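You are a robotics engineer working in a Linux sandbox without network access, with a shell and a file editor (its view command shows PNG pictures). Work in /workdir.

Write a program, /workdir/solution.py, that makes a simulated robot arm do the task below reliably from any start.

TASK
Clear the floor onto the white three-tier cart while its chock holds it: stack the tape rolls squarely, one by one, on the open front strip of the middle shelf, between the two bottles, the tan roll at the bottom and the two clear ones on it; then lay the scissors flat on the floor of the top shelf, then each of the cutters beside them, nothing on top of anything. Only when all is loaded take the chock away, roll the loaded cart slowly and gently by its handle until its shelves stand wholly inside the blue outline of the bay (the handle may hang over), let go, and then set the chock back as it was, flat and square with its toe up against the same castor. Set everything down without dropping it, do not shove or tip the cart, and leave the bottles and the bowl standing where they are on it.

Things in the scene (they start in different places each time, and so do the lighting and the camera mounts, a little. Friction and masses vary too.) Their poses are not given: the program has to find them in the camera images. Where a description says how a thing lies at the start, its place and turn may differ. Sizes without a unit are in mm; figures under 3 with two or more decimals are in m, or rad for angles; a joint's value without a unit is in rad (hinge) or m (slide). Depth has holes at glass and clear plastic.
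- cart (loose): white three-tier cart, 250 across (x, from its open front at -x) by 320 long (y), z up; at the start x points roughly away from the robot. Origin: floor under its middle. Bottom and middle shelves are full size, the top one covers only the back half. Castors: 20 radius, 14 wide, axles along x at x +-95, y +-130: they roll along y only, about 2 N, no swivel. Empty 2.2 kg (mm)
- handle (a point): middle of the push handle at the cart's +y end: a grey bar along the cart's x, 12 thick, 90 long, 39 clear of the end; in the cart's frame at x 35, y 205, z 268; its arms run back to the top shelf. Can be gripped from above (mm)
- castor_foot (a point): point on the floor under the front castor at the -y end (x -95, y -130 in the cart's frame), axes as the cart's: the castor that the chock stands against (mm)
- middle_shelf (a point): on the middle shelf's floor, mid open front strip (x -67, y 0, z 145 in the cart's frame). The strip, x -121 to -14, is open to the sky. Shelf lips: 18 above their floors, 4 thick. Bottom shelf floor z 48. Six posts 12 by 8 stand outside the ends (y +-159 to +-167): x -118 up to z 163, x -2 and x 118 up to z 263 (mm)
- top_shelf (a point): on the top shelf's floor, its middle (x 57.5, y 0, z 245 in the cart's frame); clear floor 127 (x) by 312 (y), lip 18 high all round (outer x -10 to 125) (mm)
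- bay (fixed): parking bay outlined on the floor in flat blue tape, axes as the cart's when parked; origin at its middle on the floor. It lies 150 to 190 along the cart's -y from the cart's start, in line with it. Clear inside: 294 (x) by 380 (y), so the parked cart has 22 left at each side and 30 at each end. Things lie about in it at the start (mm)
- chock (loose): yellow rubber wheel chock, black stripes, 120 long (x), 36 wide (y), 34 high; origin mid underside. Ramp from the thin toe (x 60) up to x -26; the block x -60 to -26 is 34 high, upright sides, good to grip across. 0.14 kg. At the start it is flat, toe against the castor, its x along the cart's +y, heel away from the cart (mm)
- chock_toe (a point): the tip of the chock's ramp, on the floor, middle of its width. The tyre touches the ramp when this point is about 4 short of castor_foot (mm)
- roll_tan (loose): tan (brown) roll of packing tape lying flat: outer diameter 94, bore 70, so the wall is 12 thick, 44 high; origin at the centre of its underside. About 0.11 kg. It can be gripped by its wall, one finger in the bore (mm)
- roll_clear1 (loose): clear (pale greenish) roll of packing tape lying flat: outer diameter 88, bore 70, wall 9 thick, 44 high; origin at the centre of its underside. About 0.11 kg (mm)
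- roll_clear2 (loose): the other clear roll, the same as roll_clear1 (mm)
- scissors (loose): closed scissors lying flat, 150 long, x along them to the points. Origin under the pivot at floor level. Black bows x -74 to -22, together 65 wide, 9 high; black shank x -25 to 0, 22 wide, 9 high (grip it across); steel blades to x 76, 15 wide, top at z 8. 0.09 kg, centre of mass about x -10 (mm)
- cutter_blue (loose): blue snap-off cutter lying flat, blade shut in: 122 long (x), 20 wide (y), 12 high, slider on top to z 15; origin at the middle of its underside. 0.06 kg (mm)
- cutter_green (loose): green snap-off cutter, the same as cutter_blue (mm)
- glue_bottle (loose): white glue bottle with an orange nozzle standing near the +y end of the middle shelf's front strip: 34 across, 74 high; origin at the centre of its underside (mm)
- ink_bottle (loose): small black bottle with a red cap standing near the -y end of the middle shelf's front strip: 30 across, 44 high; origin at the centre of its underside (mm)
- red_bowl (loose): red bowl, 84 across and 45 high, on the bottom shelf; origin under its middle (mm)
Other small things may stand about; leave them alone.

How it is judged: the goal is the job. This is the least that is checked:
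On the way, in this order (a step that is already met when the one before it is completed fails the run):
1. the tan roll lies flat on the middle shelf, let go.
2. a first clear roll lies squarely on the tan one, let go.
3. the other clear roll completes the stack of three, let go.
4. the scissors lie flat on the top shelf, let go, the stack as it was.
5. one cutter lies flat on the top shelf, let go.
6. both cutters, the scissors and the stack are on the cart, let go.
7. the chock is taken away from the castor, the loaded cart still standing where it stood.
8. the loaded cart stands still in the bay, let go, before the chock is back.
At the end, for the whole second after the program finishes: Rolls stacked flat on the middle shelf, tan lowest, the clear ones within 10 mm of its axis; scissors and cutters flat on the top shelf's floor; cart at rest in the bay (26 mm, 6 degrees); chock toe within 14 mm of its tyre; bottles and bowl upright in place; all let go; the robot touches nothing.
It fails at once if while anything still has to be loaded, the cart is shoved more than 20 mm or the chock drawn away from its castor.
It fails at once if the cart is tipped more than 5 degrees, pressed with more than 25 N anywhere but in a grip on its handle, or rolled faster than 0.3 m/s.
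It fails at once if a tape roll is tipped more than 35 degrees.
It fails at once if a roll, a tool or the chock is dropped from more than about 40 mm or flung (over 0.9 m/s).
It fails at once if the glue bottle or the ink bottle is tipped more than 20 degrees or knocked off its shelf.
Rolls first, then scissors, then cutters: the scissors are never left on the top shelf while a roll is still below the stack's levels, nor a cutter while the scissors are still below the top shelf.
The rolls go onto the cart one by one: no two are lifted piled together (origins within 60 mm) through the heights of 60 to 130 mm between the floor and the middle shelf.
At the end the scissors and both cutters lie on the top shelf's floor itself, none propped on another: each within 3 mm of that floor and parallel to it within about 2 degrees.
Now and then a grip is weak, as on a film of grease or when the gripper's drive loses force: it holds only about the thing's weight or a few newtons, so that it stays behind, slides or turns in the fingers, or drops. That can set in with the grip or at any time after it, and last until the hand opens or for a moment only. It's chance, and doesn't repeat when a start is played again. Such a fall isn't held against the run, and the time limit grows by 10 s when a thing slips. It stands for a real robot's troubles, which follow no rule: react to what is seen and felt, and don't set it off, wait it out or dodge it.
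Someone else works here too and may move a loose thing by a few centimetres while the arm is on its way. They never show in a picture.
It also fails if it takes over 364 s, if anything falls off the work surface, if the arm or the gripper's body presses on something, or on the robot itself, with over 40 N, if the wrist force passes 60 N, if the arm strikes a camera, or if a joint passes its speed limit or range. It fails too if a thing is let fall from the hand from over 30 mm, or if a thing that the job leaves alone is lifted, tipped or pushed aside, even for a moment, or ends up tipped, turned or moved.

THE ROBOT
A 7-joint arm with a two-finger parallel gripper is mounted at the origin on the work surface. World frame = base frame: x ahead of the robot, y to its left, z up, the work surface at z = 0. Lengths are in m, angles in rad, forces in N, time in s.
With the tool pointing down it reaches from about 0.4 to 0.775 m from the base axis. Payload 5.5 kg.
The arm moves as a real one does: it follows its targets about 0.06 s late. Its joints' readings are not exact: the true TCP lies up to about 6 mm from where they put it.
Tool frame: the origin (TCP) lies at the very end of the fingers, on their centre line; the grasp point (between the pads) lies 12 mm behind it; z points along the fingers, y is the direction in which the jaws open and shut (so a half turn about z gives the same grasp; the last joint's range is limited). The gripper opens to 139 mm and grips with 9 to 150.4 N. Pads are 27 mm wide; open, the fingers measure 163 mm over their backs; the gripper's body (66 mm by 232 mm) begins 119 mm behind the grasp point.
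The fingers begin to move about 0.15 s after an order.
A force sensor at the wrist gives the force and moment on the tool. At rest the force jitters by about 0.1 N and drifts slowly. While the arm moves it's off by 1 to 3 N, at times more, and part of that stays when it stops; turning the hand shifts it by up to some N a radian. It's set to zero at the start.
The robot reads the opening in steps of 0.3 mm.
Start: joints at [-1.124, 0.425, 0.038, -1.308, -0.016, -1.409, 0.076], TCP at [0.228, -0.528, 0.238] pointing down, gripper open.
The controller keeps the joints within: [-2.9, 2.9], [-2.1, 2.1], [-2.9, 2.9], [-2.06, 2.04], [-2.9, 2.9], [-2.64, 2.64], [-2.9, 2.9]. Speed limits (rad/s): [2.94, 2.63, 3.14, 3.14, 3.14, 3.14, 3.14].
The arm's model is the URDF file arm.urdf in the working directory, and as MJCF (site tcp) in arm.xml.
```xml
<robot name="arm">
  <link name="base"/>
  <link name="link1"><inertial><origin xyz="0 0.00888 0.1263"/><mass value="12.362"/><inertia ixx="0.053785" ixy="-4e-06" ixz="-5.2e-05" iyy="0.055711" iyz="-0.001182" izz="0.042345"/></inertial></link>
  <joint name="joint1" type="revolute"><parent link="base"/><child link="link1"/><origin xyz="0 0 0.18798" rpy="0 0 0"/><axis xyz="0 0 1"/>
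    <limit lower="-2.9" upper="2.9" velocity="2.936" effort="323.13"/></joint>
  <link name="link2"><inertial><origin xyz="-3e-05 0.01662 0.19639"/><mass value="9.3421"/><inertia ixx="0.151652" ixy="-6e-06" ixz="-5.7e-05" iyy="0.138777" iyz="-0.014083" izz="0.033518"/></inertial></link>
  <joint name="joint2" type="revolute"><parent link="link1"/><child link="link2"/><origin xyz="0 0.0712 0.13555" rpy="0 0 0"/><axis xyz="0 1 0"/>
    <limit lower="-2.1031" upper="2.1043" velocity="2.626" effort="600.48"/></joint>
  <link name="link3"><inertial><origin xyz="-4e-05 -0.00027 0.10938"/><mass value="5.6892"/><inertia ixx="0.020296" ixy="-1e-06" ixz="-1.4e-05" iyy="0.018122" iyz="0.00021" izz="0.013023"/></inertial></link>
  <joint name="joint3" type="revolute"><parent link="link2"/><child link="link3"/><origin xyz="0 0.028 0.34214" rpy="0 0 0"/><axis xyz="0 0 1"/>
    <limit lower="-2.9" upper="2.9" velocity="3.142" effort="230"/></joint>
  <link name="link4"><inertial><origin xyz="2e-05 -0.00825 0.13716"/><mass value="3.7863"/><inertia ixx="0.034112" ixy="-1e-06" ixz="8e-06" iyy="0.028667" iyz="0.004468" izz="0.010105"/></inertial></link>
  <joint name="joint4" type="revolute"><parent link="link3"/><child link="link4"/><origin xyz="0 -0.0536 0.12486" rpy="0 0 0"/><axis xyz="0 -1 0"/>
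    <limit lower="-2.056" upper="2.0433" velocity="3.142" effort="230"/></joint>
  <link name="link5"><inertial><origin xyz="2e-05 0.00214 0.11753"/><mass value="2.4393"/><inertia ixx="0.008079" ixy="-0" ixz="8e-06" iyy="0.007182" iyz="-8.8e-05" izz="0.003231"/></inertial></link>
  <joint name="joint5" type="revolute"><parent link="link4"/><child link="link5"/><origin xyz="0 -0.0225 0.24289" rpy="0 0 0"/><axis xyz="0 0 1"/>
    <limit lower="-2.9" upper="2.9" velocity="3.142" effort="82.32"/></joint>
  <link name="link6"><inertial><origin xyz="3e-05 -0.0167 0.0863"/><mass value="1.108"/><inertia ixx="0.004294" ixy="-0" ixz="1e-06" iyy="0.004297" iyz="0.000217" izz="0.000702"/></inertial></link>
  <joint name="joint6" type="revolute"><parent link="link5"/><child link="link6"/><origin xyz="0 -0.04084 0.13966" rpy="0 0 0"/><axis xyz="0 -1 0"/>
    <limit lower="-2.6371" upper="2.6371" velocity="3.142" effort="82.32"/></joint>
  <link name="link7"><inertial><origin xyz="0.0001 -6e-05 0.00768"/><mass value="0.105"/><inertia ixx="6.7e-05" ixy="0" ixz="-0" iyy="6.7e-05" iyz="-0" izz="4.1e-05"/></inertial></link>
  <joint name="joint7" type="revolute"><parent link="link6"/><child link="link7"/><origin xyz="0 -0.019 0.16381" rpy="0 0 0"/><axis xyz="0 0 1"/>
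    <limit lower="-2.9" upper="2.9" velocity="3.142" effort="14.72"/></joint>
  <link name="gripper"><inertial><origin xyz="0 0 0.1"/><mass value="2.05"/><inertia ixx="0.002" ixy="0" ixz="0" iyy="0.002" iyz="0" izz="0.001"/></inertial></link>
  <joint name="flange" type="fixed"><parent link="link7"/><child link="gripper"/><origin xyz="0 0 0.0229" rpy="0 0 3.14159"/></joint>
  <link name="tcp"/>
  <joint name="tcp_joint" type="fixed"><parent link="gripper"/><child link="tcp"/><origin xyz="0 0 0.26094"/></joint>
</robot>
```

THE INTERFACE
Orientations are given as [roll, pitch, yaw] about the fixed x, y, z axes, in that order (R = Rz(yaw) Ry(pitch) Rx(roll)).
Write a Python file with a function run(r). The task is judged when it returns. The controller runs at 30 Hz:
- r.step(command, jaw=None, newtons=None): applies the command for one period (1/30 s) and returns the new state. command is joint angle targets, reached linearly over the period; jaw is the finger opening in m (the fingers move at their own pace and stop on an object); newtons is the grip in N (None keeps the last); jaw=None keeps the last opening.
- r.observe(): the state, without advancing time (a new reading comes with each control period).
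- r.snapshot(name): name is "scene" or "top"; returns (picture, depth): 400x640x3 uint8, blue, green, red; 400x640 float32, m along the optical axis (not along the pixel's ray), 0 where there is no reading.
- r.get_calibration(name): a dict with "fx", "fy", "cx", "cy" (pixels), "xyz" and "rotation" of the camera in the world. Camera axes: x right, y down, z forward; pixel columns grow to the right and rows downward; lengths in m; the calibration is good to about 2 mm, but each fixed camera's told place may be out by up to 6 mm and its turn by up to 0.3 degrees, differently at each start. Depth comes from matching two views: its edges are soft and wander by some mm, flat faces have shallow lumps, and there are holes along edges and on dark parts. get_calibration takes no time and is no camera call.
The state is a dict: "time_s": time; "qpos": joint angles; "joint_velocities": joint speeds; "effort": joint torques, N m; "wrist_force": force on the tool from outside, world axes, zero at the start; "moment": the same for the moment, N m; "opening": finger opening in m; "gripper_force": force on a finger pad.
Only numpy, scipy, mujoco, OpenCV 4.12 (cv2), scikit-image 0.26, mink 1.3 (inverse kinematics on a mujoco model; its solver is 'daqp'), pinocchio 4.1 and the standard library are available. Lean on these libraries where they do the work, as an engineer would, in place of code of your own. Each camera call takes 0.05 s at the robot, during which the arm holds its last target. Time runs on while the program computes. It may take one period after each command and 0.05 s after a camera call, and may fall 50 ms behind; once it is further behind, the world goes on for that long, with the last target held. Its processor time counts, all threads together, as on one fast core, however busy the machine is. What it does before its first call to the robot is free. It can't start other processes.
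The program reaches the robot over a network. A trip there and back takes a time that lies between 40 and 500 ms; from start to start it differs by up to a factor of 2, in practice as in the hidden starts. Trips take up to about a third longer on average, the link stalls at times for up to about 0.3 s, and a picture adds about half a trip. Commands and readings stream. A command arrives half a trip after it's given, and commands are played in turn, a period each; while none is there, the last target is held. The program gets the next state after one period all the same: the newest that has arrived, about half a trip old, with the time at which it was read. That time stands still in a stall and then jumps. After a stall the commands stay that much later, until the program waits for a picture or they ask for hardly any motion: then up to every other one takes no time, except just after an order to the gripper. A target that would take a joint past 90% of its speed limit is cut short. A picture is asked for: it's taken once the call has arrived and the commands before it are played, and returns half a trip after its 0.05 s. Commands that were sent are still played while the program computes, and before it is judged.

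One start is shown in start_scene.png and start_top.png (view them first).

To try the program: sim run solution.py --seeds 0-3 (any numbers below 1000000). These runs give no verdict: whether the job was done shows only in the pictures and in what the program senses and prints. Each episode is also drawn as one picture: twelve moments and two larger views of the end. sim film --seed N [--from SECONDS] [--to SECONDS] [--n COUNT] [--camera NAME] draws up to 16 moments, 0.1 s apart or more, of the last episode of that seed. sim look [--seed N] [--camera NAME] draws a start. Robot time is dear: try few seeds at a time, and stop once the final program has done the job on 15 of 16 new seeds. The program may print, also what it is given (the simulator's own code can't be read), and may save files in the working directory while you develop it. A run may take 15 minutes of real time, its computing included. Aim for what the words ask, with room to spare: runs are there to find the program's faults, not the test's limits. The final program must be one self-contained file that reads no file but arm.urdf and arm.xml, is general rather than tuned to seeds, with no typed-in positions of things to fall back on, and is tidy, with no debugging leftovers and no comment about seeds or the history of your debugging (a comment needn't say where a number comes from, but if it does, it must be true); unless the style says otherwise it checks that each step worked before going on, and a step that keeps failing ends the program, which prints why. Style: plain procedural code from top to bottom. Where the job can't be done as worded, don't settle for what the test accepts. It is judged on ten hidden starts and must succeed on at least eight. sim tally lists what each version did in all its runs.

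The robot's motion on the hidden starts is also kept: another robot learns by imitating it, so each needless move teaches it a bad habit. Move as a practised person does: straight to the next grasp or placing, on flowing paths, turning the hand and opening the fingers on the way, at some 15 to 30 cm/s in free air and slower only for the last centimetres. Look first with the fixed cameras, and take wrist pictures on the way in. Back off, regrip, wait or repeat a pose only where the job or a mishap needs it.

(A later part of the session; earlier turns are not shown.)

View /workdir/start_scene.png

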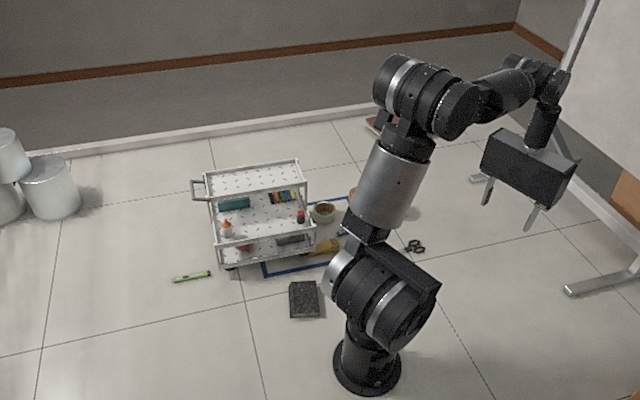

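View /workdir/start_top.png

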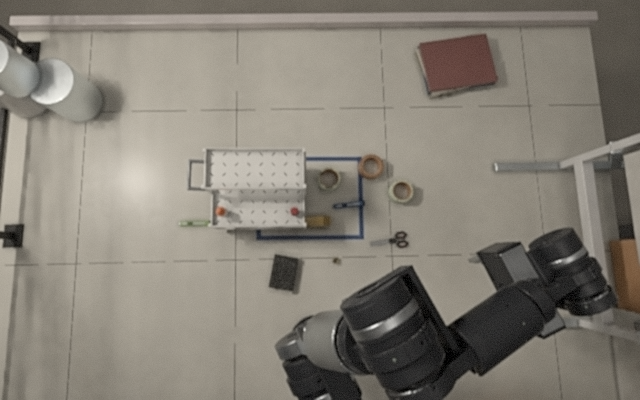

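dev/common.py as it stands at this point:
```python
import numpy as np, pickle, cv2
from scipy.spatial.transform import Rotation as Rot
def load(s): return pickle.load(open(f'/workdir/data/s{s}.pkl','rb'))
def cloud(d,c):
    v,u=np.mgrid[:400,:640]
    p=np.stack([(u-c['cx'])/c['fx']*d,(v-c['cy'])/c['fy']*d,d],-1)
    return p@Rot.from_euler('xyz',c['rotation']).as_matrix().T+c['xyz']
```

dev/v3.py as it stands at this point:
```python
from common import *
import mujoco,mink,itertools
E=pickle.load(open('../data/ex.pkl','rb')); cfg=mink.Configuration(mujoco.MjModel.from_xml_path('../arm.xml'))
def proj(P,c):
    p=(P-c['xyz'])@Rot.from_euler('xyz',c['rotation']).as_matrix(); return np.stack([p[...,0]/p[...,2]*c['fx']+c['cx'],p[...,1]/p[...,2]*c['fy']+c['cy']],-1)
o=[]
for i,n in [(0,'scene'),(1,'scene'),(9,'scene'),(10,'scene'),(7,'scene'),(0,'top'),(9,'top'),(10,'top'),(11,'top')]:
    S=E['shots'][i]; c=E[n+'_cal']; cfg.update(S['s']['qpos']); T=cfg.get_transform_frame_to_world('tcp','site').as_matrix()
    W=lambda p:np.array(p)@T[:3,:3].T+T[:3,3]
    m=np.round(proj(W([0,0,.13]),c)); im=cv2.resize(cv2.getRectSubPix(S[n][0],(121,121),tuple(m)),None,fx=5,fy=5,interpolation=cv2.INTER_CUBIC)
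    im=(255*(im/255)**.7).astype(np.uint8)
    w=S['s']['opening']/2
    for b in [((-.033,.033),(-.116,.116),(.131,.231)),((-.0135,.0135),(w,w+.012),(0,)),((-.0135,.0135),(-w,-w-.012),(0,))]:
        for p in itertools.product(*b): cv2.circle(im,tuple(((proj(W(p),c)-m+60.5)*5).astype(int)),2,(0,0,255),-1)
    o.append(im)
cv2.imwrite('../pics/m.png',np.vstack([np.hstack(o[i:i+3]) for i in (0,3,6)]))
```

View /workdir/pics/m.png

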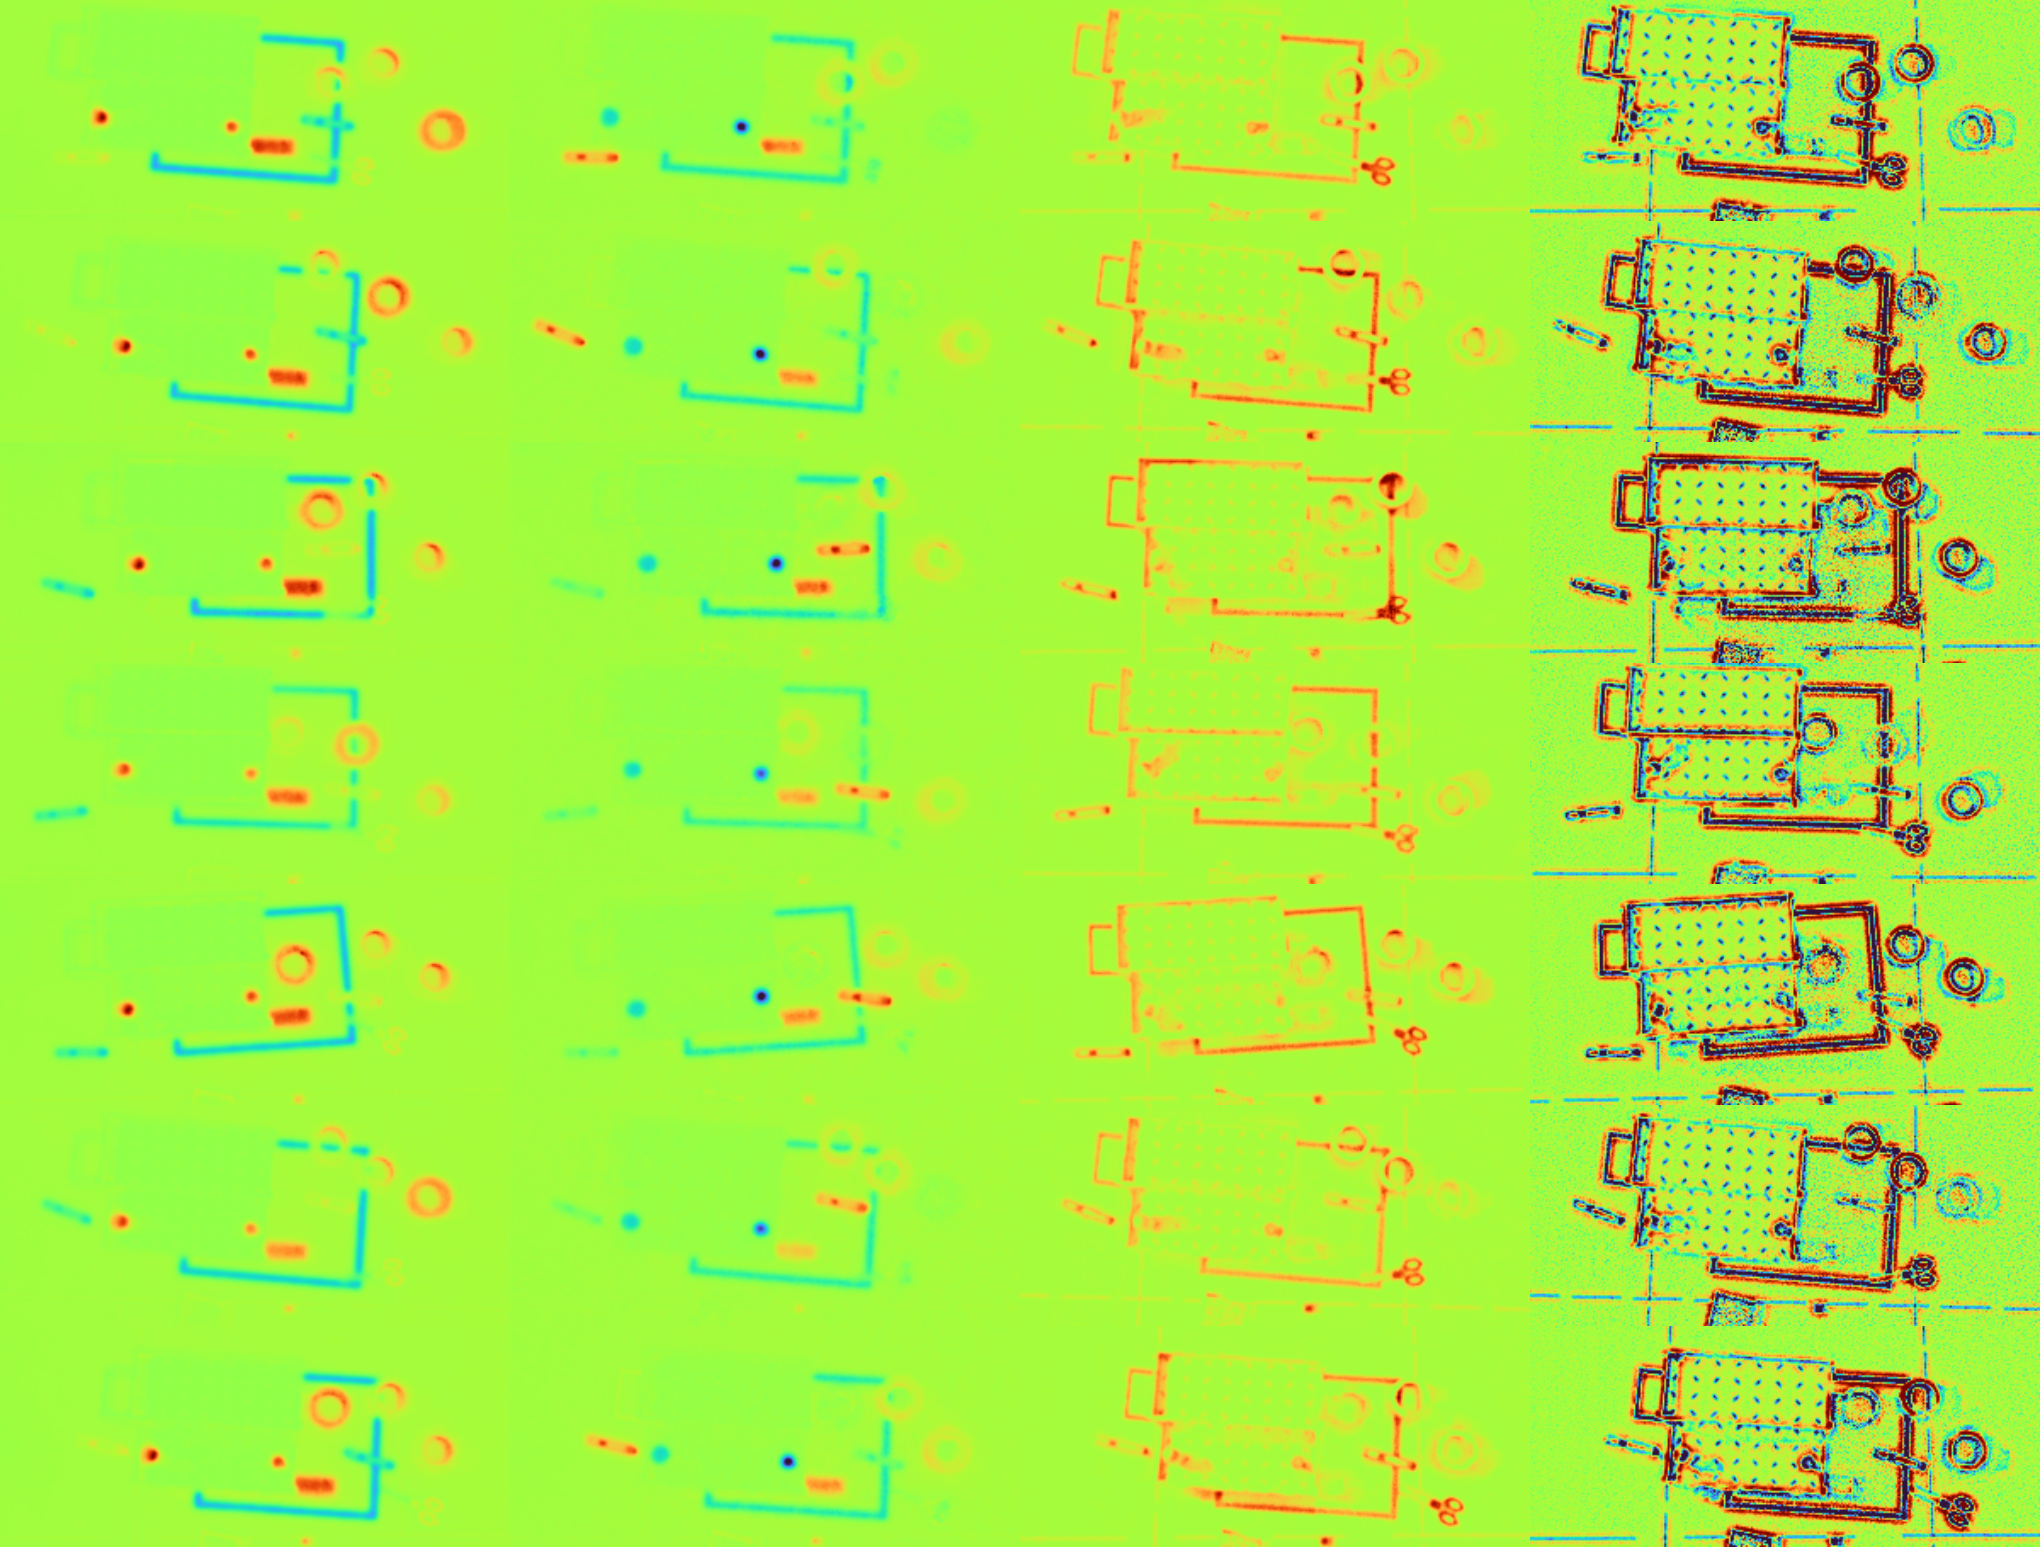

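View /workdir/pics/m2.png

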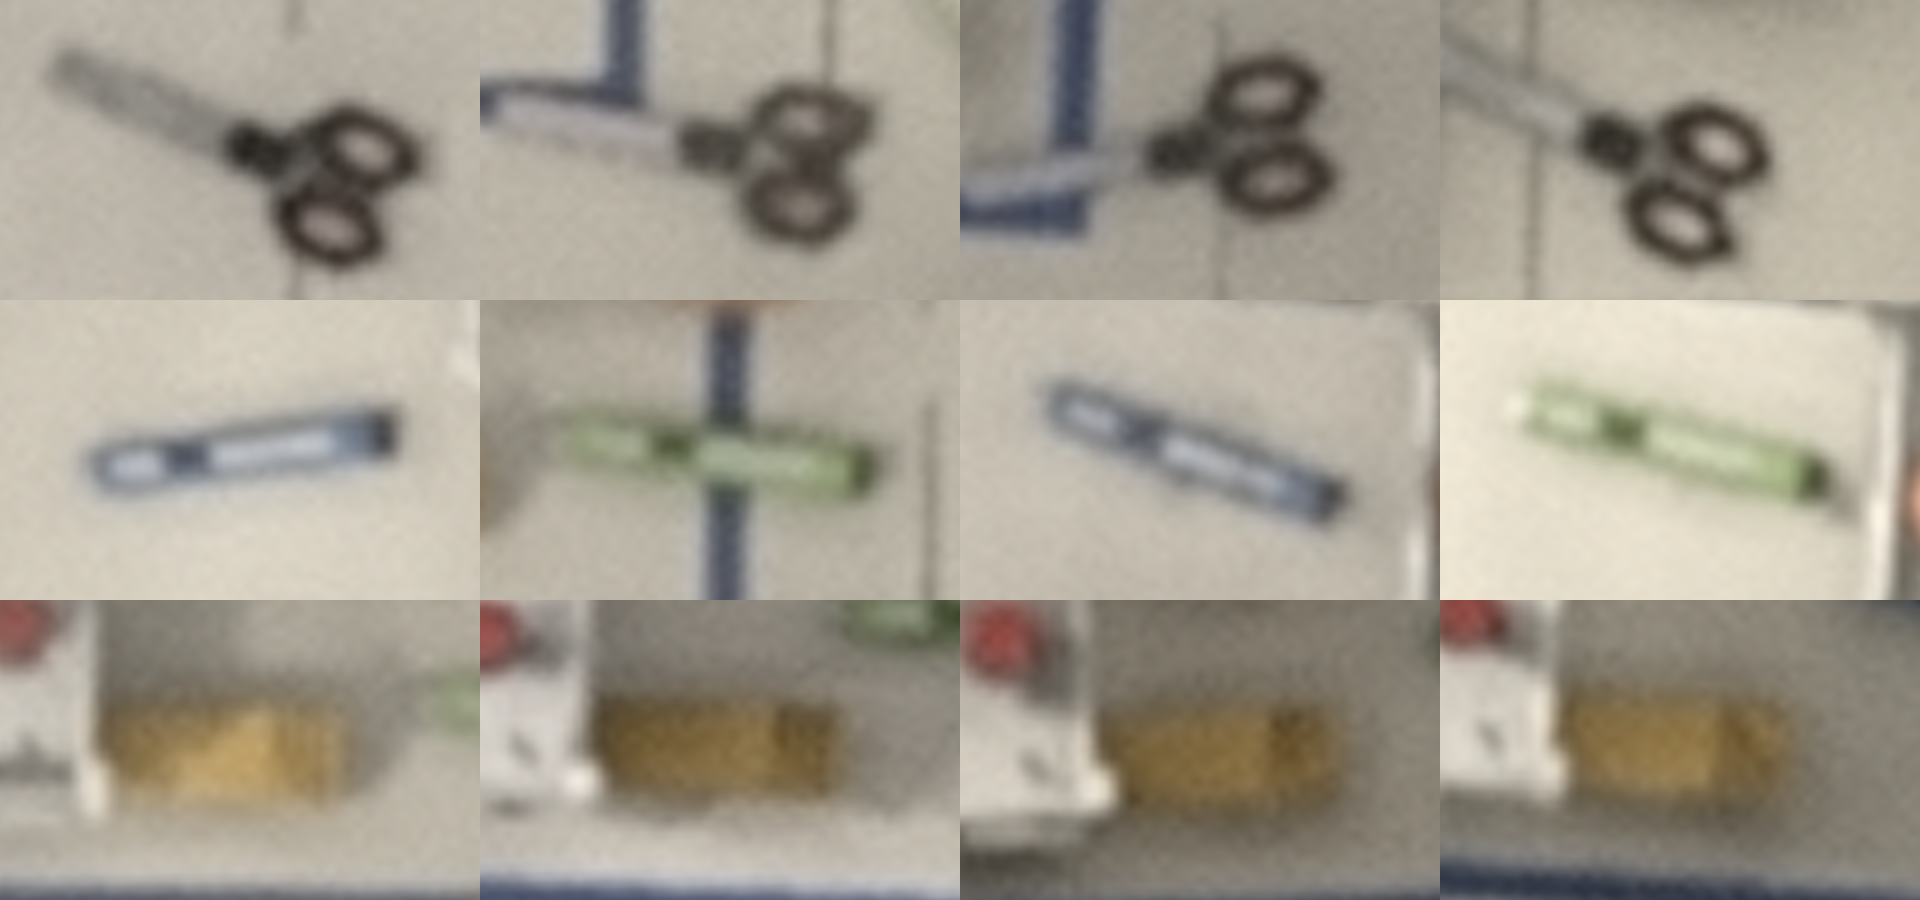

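```bash
cd /workdir/dev; cat > p1.py <<'E'
"""Load the cart from the floor, roll it into its bay and chock it again.

Lengths are in m, angles in rad. A thing's pose is (x, y, yaw). The hand's pose is
(x, y, z, yaw, lean), lean being a turn about the jaws' axis away from straight down.
All poses are in the world as the top camera sees it; the arm is calibrated to that world
from the outline of the gripper's body in the same pictures.
"""
from itertools import product
from types import SimpleNamespace

import cv2
import mink
import mujoco
import numpy as np
from scipy import ndimage
from scipy.spatial.transform import Rotation

PERIOD = 1 / 30
MIDDLE_SHELF, TOP_SHELF, LIP = 0.145, 0.245, 0.018
ROLL_HEIGHT, BORE = 0.044, 0.035
WALL = {"tan roll": 0.012, "clear roll": 0.009}


# ---------------------------------------------------------------- plane geometry

def heading(angle):
    return np.array([np.cos(angle), np.sin(angle)])


def wrap(angle, period=2 * np.pi):
    return (angle + period / 2) % period - period / 2


def to_world(pose, x, y):
    return pose[:2] + x * heading(pose[2]) + y * heading(pose[2] + np.pi / 2)


def to_local(pose, points):
    axes = np.column_stack([heading(pose[2]), heading(pose[2] + np.pi / 2)])
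    return (np.asarray(points)[..., :2] - pose[:2]) @ axes


# Shapes seen from above, as signed distances (negative inside) in the thing's own frame.

def box(x, y, x0, x1, y0, y1):
    return np.maximum(np.maximum(x0 - x, x - x1), np.maximum(y0 - y, y - y1))


def ring(inner, outer):
    return lambda x, y: abs(np.hypot(x, y) - (inner + outer) / 2) - (outer - inner) / 2


def top_shelf_shape(x, y):
    return box(x, y, -0.010, 0.125, -0.160, 0.160)


def top_lip_shape(x, y):
    return abs(top_shelf_shape(x, y) + 0.002) - 0.002


def handle_shape(x, y):
    return np.maximum(abs(box(x, y, -0.005, 0.075, 0, 0.205)) - 0.005, 0.172 - y)


def bay_shape(x, y):
    return abs(box(x, y, -0.147, 0.147, -0.190, 0.190) - 0.008) - 0.008


def chock_shape(x, y):
    return box(x, y, -0.060, 0.060, -0.018, 0.018)


def cutter_shape(x, y):
    return box(x, y, -0.055, 0.055, -0.010, 0.010)


def scissors_shape(x, y):
    bows = abs(np.hypot((x + 0.048) * 0.63, abs(y) - 0.0165) - 0.012) - 0.0036
    return np.minimum(bows, box(x, y, -0.025, 0, -0.010, 0.010))


# What each thing looks like: layers of (feature, height above its base, shape, width of the
# surround it must stand out from).
LOOKS = {
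    "bay": [("blue", 0, bay_shape, 0.008)],
    "cart outline": [("tall", 0.255, top_shelf_shape, 0.020)],
    "cart": [("dark", 0.270, handle_shape, 0.006), ("bright", 0.263, top_lip_shape, 0.005)],
    "any roll": [("raised", ROLL_HEIGHT, ring(BORE, 0.046), 0.014)],
    "tan roll": [("red", ROLL_HEIGHT / 2, ring(BORE, 0.047), 0.012)],
    "clear roll": [("bright", ROLL_HEIGHT, ring(0.036, 0.044), 0.006)],
    "scissors": [("black", 0.007, scissors_shape, 0.007)],
    "blue cutter": [("blue off tape", 0.008, cutter_shape, 0.010)],
    "green cutter": [("green", 0.008, cutter_shape, 0.010)],
    "chock": [("yellow", 0.017, chock_shape, 0.010)],
}


# ---------------------------------------------------------------- seeing

def project(cam, points):
    p = (points - cam.place) @ cam.turn
    return p[..., :2] / p[..., 2:] * cam.focal + cam.centre


def level_camera(calibration, depth):
    """The top camera, with its tilt and its depth scale corrected by the floor it sees."""
    cam = SimpleNamespace(
        place=np.array(calibration["xyz"]),
        turn=Rotation.from_euler("xyz", calibration["rotation"]).as_matrix(),
        focal=np.array([calibration["fx"], calibration["fy"]]),
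        centre=np.array([calibration["cx"], calibration["cy"]]))
    pixels = np.dstack(np.meshgrid(np.arange(depth.shape[1]), np.arange(depth.shape[0])))
    rays = np.dstack([(pixels - cam.centre) / cam.focal, np.ones(depth.shape)])
    points = (rays * depth[..., None])[::2, ::2].reshape(-1, 3) @ cam.turn.T
    points[:, 2] += cam.place[2]
    points = points[(abs(points) < (0.7, 0.8, 0.035)).all(axis=1)]
    for _ in range(4):
        terms = np.column_stack([points[:, :2], np.ones(len(points))])
        plane = np.linalg.lstsq(terms, points[:, 2], rcond=None)[0]
        misfit = points[:, 2] - terms @ plane
        points = points[abs(misfit) < 2.5 * misfit.std()]
    cam.turn = Rotation.from_rotvec([-plane[1], plane[0], 0]).as_matrix() @ cam.turn
    cam.drop = (rays @ cam.turn[2] / (1 - plane[2] / cam.place[2])).astype(np.float32)
    return cam


def make_view(cam, picture, depth):
    """Height and colour features of a picture, each scaled to about 1 on the things it finds."""
    height = np.where(depth > 0, np.float32(cam.place[2]) + depth * cam.drop, np.float32(-1))
    height = np.where(depth > 0, height, cv2.dilate(height, np.ones((5, 5))))
    height[height == -1] = 1
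    logs = np.log(picture.astype(np.float32) + 8)
    blue, green, red = cv2.split(logs - np.median(logs[::8, ::8], axis=(0, 1)))
    light = (blue + green + red) / 3
    warm, greenish = red - blue, green - (red + blue) / 2
    shade = cv2.morphologyEx(cv2.GaussianBlur(light, (3, 3), 0.5), cv2.MORPH_BLACKHAT, np.ones((13, 13)))
    features = {
        "blue": np.clip(-warm / 0.4, 0, 1.5),
        "blue off tape": np.clip(-warm / 0.25, 0, 1.3),
        "red": np.clip(warm / 0.3, 0, 1.3),
        "green": np.clip((greenish - 0.3 * np.maximum(warm - 0.1, 0)) / 0.11, 0, 1.3),
        "yellow": np.clip(np.minimum(warm / 0.5, greenish / 0.06), 0, 1.5),
        "black": np.clip((shade + 1.5 * np.minimum(warm, 0)) / 0.6, 0, 1.3),
        "dark": np.clip(shade / 0.3, 0, 1.5),
        "bright": np.tanh((light - cv2.GaussianBlur(light, (0, 0), 2)) / 0.12) + 0.3,
    }
    return SimpleNamespace(cam=cam, height=height, light=light, features=features)


def grid(centre, cells, step):
    ticks = np.arange(-cells, cells + 1) * step
    return np.dstack(np.meshgrid(centre[0] + ticks, centre[1] + ticks, indexing="ij"))


def rectify(view, image, z, centre, cells, step):
    """The image resampled on grid(centre, cells, step) in the level plane at height z."""
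    corners = np.array([[-1, -1], [-1, 1], [1, 1], [1, -1]])
    pixels = project(view.cam, np.column_stack([centre[:2] + corners * cells * step, [z] * 4]))
    warp = cv2.getPerspectiveTransform(np.float32(pixels), np.float32(corners[:, ::-1] + 1) * cells)
    return cv2.warpPerspective(image, warp, (2 * cells + 1, 2 * cells + 1))


def evidence(job, feature, base, z, centre, cells, step):
    """A rectified feature: positive speaks for the thing, negative against, 0 where hidden."""
    height = rectify(job.view, job.view.height, base + z, centre, cells, step)
    shown = height < base + z + 0.055
    if feature == "tall":
        values = np.clip((height - 0.18) / 0.05, 0, 1)
    elif feature == "raised":
        values = np.clip((height - base - 0.008) / 0.022, 0, 1.4)
    else:
        values = rectify(job.view, job.view.features[feature], base + z, centre, cells, step)
    if feature == "blue off tape" and base == 0:
        shown &= bay_shape(*np.moveaxis(to_local(job.bay, grid(centre, cells, step)), 2, 0)) > 0.005
    return np.float32((values - 0.3) * shown)


def match(job, name, base, centre, reach, yaws, step):
    """The best pose of a thing within reach of centre, and how well it stands out there."""
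    cells = int(np.ceil(reach / step))
    scores = np.zeros((len(yaws), 2 * cells + 1, 2 * cells + 1), np.float32)
    for feature, z, shape, surround in LOOKS[name]:
        probe = grid((0, 0), 55, 0.004)
        extent = np.linalg.norm(probe[shape(probe[..., 0], probe[..., 1]) < surround], axis=1).max()
        half = int(extent / step) + 3
        distance = shape(*np.moveaxis(grid((0, 0), half, step), 2, 0))
        inside = np.clip(0.5 - distance / step, 0, 1)
        around = np.clip(0.5 - (distance - surround) / step, 0, 1) - inside
        stencil = np.float32(inside / inside.sum() - around / around.sum())
        seen = evidence(job, feature, base, z, centre, cells + half, step)
        for score, yaw in zip(scores, yaws):
            turn = cv2.getRotationMatrix2D((half, half), np.degrees(yaw), 1)
            score += cv2.matchTemplate(seen, cv2.warpAffine(stencil, turn, stencil.shape), cv2.TM_CCORR)
    k, i, j = np.unravel_index(scores.argmax(), scores.shape)
    return np.array([centre[0] + (i - cells) * step, centre[1] + (j - cells) * step, yaws[k]]), scores.max()
E
cat > t1.py <<'E'
from common import load
from p1 import *
import time
cv2.setNumThreads(1)
np.set_printoptions(precision=1,suppress=True,linewidth=200)
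def draw(job,im,name,pose,base=0,k=3,o=(150,120)):
    for f,z,sh,_ in LOOKS[name]:
        g=grid((0,0),230,.001).reshape(-1,2); g=g[abs(sh(*g.T))<.0005][::4]
        P=np.array([[*to_world(pose,*p),z+base] for p in g])
        for u,v in np.round((project(job.view.cam,P)-o+.5)*k-.5).astype(int):
            if 0<=v<im.shape[0] and 0<=u<im.shape[1]: im[v,u]=(0,0,255)
if __name__=='__main__':
  ims=[]
  for s in range(12):
    D=load(s); t=time.process_time(); pic,d=D['top'][0]; cam=level_camera(D['top_cal'],d); job=SimpleNamespace(view=make_view(cam,pic,d)); t1=time.process_time()-t
    im=cv2.resize(pic[120:280,150:470],None,fx=3,fy=3,interpolation=cv2.INTER_CUBIC); R=[]
    C=np.array([.55,0])
    c0,sc0=match(job,'cart outline',0,C,.4,np.arange(-.4,.41,.04),.006)
    bay,_=match(job,'bay',0,to_world(c0,0,-.17),.04,c0[2]+np.arange(-.06,.061,.015),.003)
    bay,sb=match(job,'bay',0,bay,.004,bay[2]+np.arange(-.012,.0121,.003),.001); job.bay=bay
    c,sc=match(job,'cart',0,c0,.012,bay[2]+np.arange(-.012,.0121,.003),.001); R+=[('cart',c),('bay',bay)]
    print(s,'cart',c*1e3,'in bay',to_local(bay,c)*1e3,round((c[2]-bay[2])*1e3),np.array([sc0,sb,sc])*100)
    for n,per in(('scissors',2),('blue cutter',1),('green cutter',1),('chock',1)):
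        p,s0=match(job,n,0,C,.6,np.arange(0,per*np.pi,np.pi/12),.004); p,s1=match(job,n,0,p,.012,p[2]+np.arange(-.2,.21,.02),.001); R+=[(n,p)]
        print('   ',n,to_local(c,p)*1e3,round(np.degrees(p[2]-c[2])),np.array([s0,s1])*100,end='')
    print()
    for i in range(4):
        p,s0=match(job,'any roll',0,C,.6,[0],.004); p,s0=match(job,'any roll',0,p,.006,[0],.001)
        a,sa=match(job,'tan roll',0,p,.008,[0],.001); b,sb=match(job,'clear roll',0,p,.008,[0],.001)
        print('   ',to_local(c,p)*1e3,np.round(np.array([s0,sa,sb])*100),((a if sa>.35 else b)-p)[:2]*1e3,end='')
        if i<3:R+=[('any roll',a if sa>.35 else b)]
        cv2.circle(job.view.height,tuple(project(cam,np.r_[p[:2],.044]).astype(int)),14,0,-1)
    print('\n   t',t1,time.process_time()-t)
    for n,p in R: draw(job,im,n,p)
    ims.append(im)
  cv2.imwrite('../pics/m.png',np.vstack([np.hstack(ims[i:i+2]) for i in (4,6,8,10)]))
E
OPENBLAS_NUM_THREADS=1 python t1.py
```

View /workdir/pics/m.png

```text
0 cart [563. 167. -77.] in bay [ -0.2 152.9] 0 [74.  29.4 70. ]
    scissors [-122.2 -366.5] 78 [56.4 66.1]    blue cutter [ -30.5 -332.3] 85 [34.8 39.5]    green cutter [-145.   202.4] 92 [51.6 50.8]    chock [ -92.  -211.7] 91 [52.1 52.3]
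    [ -35.7 -577.5] [90. 44. 15.] [ 4. -8.]    [ 103.3 -442.4] [83. 21. 80.] [ 4. -1.]    [  54.1 -323.8] [72. 17. 78.] [ 2. -4.]    [ 615.6 -607.4] [26.  6. 17.] [-8.  2.]
   t 0.04340339000000004 0.42371041
1 cart [518. 207.  80.] in bay [  1.2 172.8] 6 [ 76.   28.7 101.4]
    scissors [-197.6 -425.6] 102 [50.9 59. ]    blue cutter [  1.  275.8] 97 [46.8 49.2]    green cutter [ -57.4 -365.6] 82 [50.7 50.9]    chock [ -98.7 -204.8] 92 [56.4 57.5]
    [ 130.5 -274.3] [83. 44. 24.] [ 1. -4.]    [ -84.8 -644.3] [81. 19. 73.] [ 3. -4.]    [  84.7 -433.2] [59. 21. 75.] [3. 0.]    [ 551.6 -727.4] [31.  6. 16.] [8. 4.]
   t 0.028200390000000075 0.4106038900000001
2 cart [542. 134. -56.] in bay [  2.1 160.9] 9 [74.8 26.8 78.5]
    scissors [ -94.1 -376.9] 91 [62.3 66.7]    blue cutter [   2.7 -333.4] 82 [35.  38.3]    green cutter [-41.1 322.2] 71 [46.2 52.8]    chock [-100.5 -209. ] 92 [46.5 46.3]
    [  95.1 -427.3] [78. 49.  8.] [ 5. -3.]    [ 155.7 -276.7] [70. 16. 75.] [ 5. -2.]    [   3.6 -581.7] [71. 15. 68.] [ 2. -3.]    [ 624.5 -581. ] [25.  6. 12.] [8. 4.]
   t 0.020267889999999955 0.3873509799999999
3 cart [524. 144.  12.] in bay [  1.6 174. ] -3 [75.3 29.9 85.6]
    scissors [-155.7 -391.2] 58 [55.7 64.2]    blue cutter [-94.1 322.2] 97 [35.6 39.3]    green cutter [ -38.2 -269.6] 85 [46.8 48.7]    chock [ -96.6 -214.9] 90 [44.5 43.9]
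    [ -32.6 -549.6] [73. 14. 80.] [ 2. -4.]    [ 103.6 -287.3] [73. 50.  3.] [ 0. -4.]    [  82.4 -466. ] [65. 17. 78.] [ 5. -2.]    [-299.8 -481.4] [25.  4. 12.] [0. 1.]
   t 0.017336000000000018 0.38439343000000004
4 cart [541. 177. -71.] in bay [  1.3 173. ] 0 [73.1 28.7 82.4]
    scissors [-116.  -384.2] 87 [55.2 67.4]    blue cutter [-43.5 259.6] 88 [30.  31.4]    green cutter [ -18.1 -408.3] 107 [49.1 49.9]    chock [ -96.5 -208.4] 94 [48.  47.3]
    [  -5.2 -574.8] [87. 44. 15.] [ 4. -6.]    [  61.9 -250.2] [73. 17. 69.] [ 1. -2.]    [ 163.  -374.4] [67. 17. 67.] [ 5. -1.]    [-86.5 159.3] [28.  5.  9.] [-6.  1.]
   t 0.016155630000000087 0.3717076600000002
5 cart [548. 112. -34.] in bay [  0.4 173. ] 3 [ 78.   29.8 104.6]
    scissors [-153.6 -338.4] 101 [53.2 61.7]    blue cutter [-110.3  301.4] 77 [45.  46.5]    green cutter [ -10.1 -290.5] 93 [47.9 48.4]    chock [ -97.9 -209.5] 92 [50.6 50.1]
    [  74.7 -253.6] [84. 44. 18.] [ 3. -4.]    [ -31.4 -489.3] [78. 17. 73.] [ 3. -1.]    [ 125.5 -365.9] [72. 18. 69.] [ 3. -2.]    [ 454.9 -605.9] [27.  1. 26.] [ 1. -4.]
   t 0.017816600000000182 0.36924197000000003
6 cart [579. 146.  -9.] in bay [ -0.5 165. ] 6 [78.3 15.4 85.2]
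    scissors [-174.5 -385.6] 81 [42.1 50.3]    blue cutter [-142.6  290.7] 99 [33.3 38.7]    green cutter [ -80.7 -366.7] 84 [40.9 45.1]    chock [ -95.1 -211.9] 91 [40.8 40.3]
    [  17.3 -361.9] [75. 36. 18.] [ 8. -5.]    [-102.3 -526.9] [75. 10. 69.] [ 4. -2.]    [  43.9 -207.6] [60.  8. 61.] [ 3. -2.]    [ 554.6 -622. ] [27.  8. 11.] [-8.  7.]
   t 0.02191206000000001 0.38853232999999987
7 cart [526. 197. -34.] in bay [  0.6 154. ] 6 [72.2 31.5 62.1]
    scissors [-120.9 -476.4] 69 [54.3 67.8]    blue cutter [-56.  265.2] 87 [31.1 32. ]    green cutter [ -39.9 -326.5] 90 [51.5 51.4]    chock [ -94.  -207.3] 90 [52.3 52.3]
    [  68.9 -408.9] [73. 50. 10.] [ 5. -1.]    [  64.9 -585.1] [68. 16. 66.] [ 2. -3.]    [ 140.3 -270.4] [64. 17. 76.] [1. 1.]    [ -89.8 -125.1] [21.  6.  5.] [8. 8.]
   t 0.016887960000000035 0.37270987899999986
8 cart [518. 165.  49.] in bay [  1.2 175. ] 3 [72.8 30.  89.4]
    scissors [-167.7 -438.3] 38 [54.1 64.4]    blue cutter [ -48.6 -379.1] 71 [37.6 37. ]    green cutter [-59.4 258.2] 80 [44.9 51.4]    chock [ -96.7 -215.5] 88 [46.4 46.7]
    [ -76.1 -551.9] [82. 44. 14.] [ 3. -7.]    [  35.8 -270.1] [59. 18. 86.] [-1.  0.]    [  38.4 -421.4] [48. 15. 67.] [ 4. -3.]    [ 583.2 -683.4] [28.  8. 16.] [4. 8.]
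   t 0.017445060000000012 0.3864415299999995
9 cart [573. 152.  42.] in bay [  1.4 153.1] 0 [76.6 28.2 96.7]
    scissors [-140.  -402.5] 61 [57.  66.8]    blue cutter [-141.4  256.2] 86 [43.  43.3]    green cutter [ -63.7 -371.7] 78 [49.5 53.5]    chock [ -94.9 -210.2] 94 [43.8 44.7]
    [  20.2 -233.1] [69. 46. 18.] [3. 1.]    [  49.7 -413.5] [67. 18. 75.] [ 3. -3.]    [ -32.6 -537.1] [59. 16. 73.] [ 2. -4.]    [ 530.  -654.8] [29.  6. 12.] [-8.  0.]
   t 0.02149744000000009 0.3898561100000002
10 cart [535. 131. -52.] in bay [  2.1 184.3] 6 [75.4 22.9 65.8]
    scissors [-133.7 -412.5] 102 [51.5 62.1]    blue cutter [-45.9 286. ] 73 [31.5 33.8]    green cutter [  20.4 -315.4] 83 [43.5 46.4]    chock [ -97.3 -208.3] 95 [33.6 33.9]
    [  45.3 -523.4] [80. 40. 13.] [ 4. -6.]    [  90.3 -407.9] [63. 17. 88.] [7. 1.]    [ 153.5 -294.4] [60. 17. 73.] [ 5. -2.]    [ 620.4 -588.5] [26.  7. 17.] [-8.  2.]
   t 0.01943340999999954 0.38924798999999943
11 cart [533. 102. -59.] in bay [  0.8 151.9] 12 [73.7 27.8 84.5]
    scissors [-125.9 -430.2] 67 [57.7 69. ]    blue cutter [ -35.3 -335.7] 77 [37.1 38.3]    green cutter [-35.  270.4] 80 [49.6 50.2]    chock [ -98.7 -211.2] 89 [41.8 41.6]
    [  75. -235.] [79. 51.  9.] [ 3. -3.]    [ 103.  -369.6] [74. 17. 65.] [ 0. -2.]    [  -9.  -475.4] [70. 17. 79.] [-1. -2.]    [112.6 248.1] [25.  7.  6.] [0. 2.]
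   t 0.017705079999999818 0.3804764700000005
```

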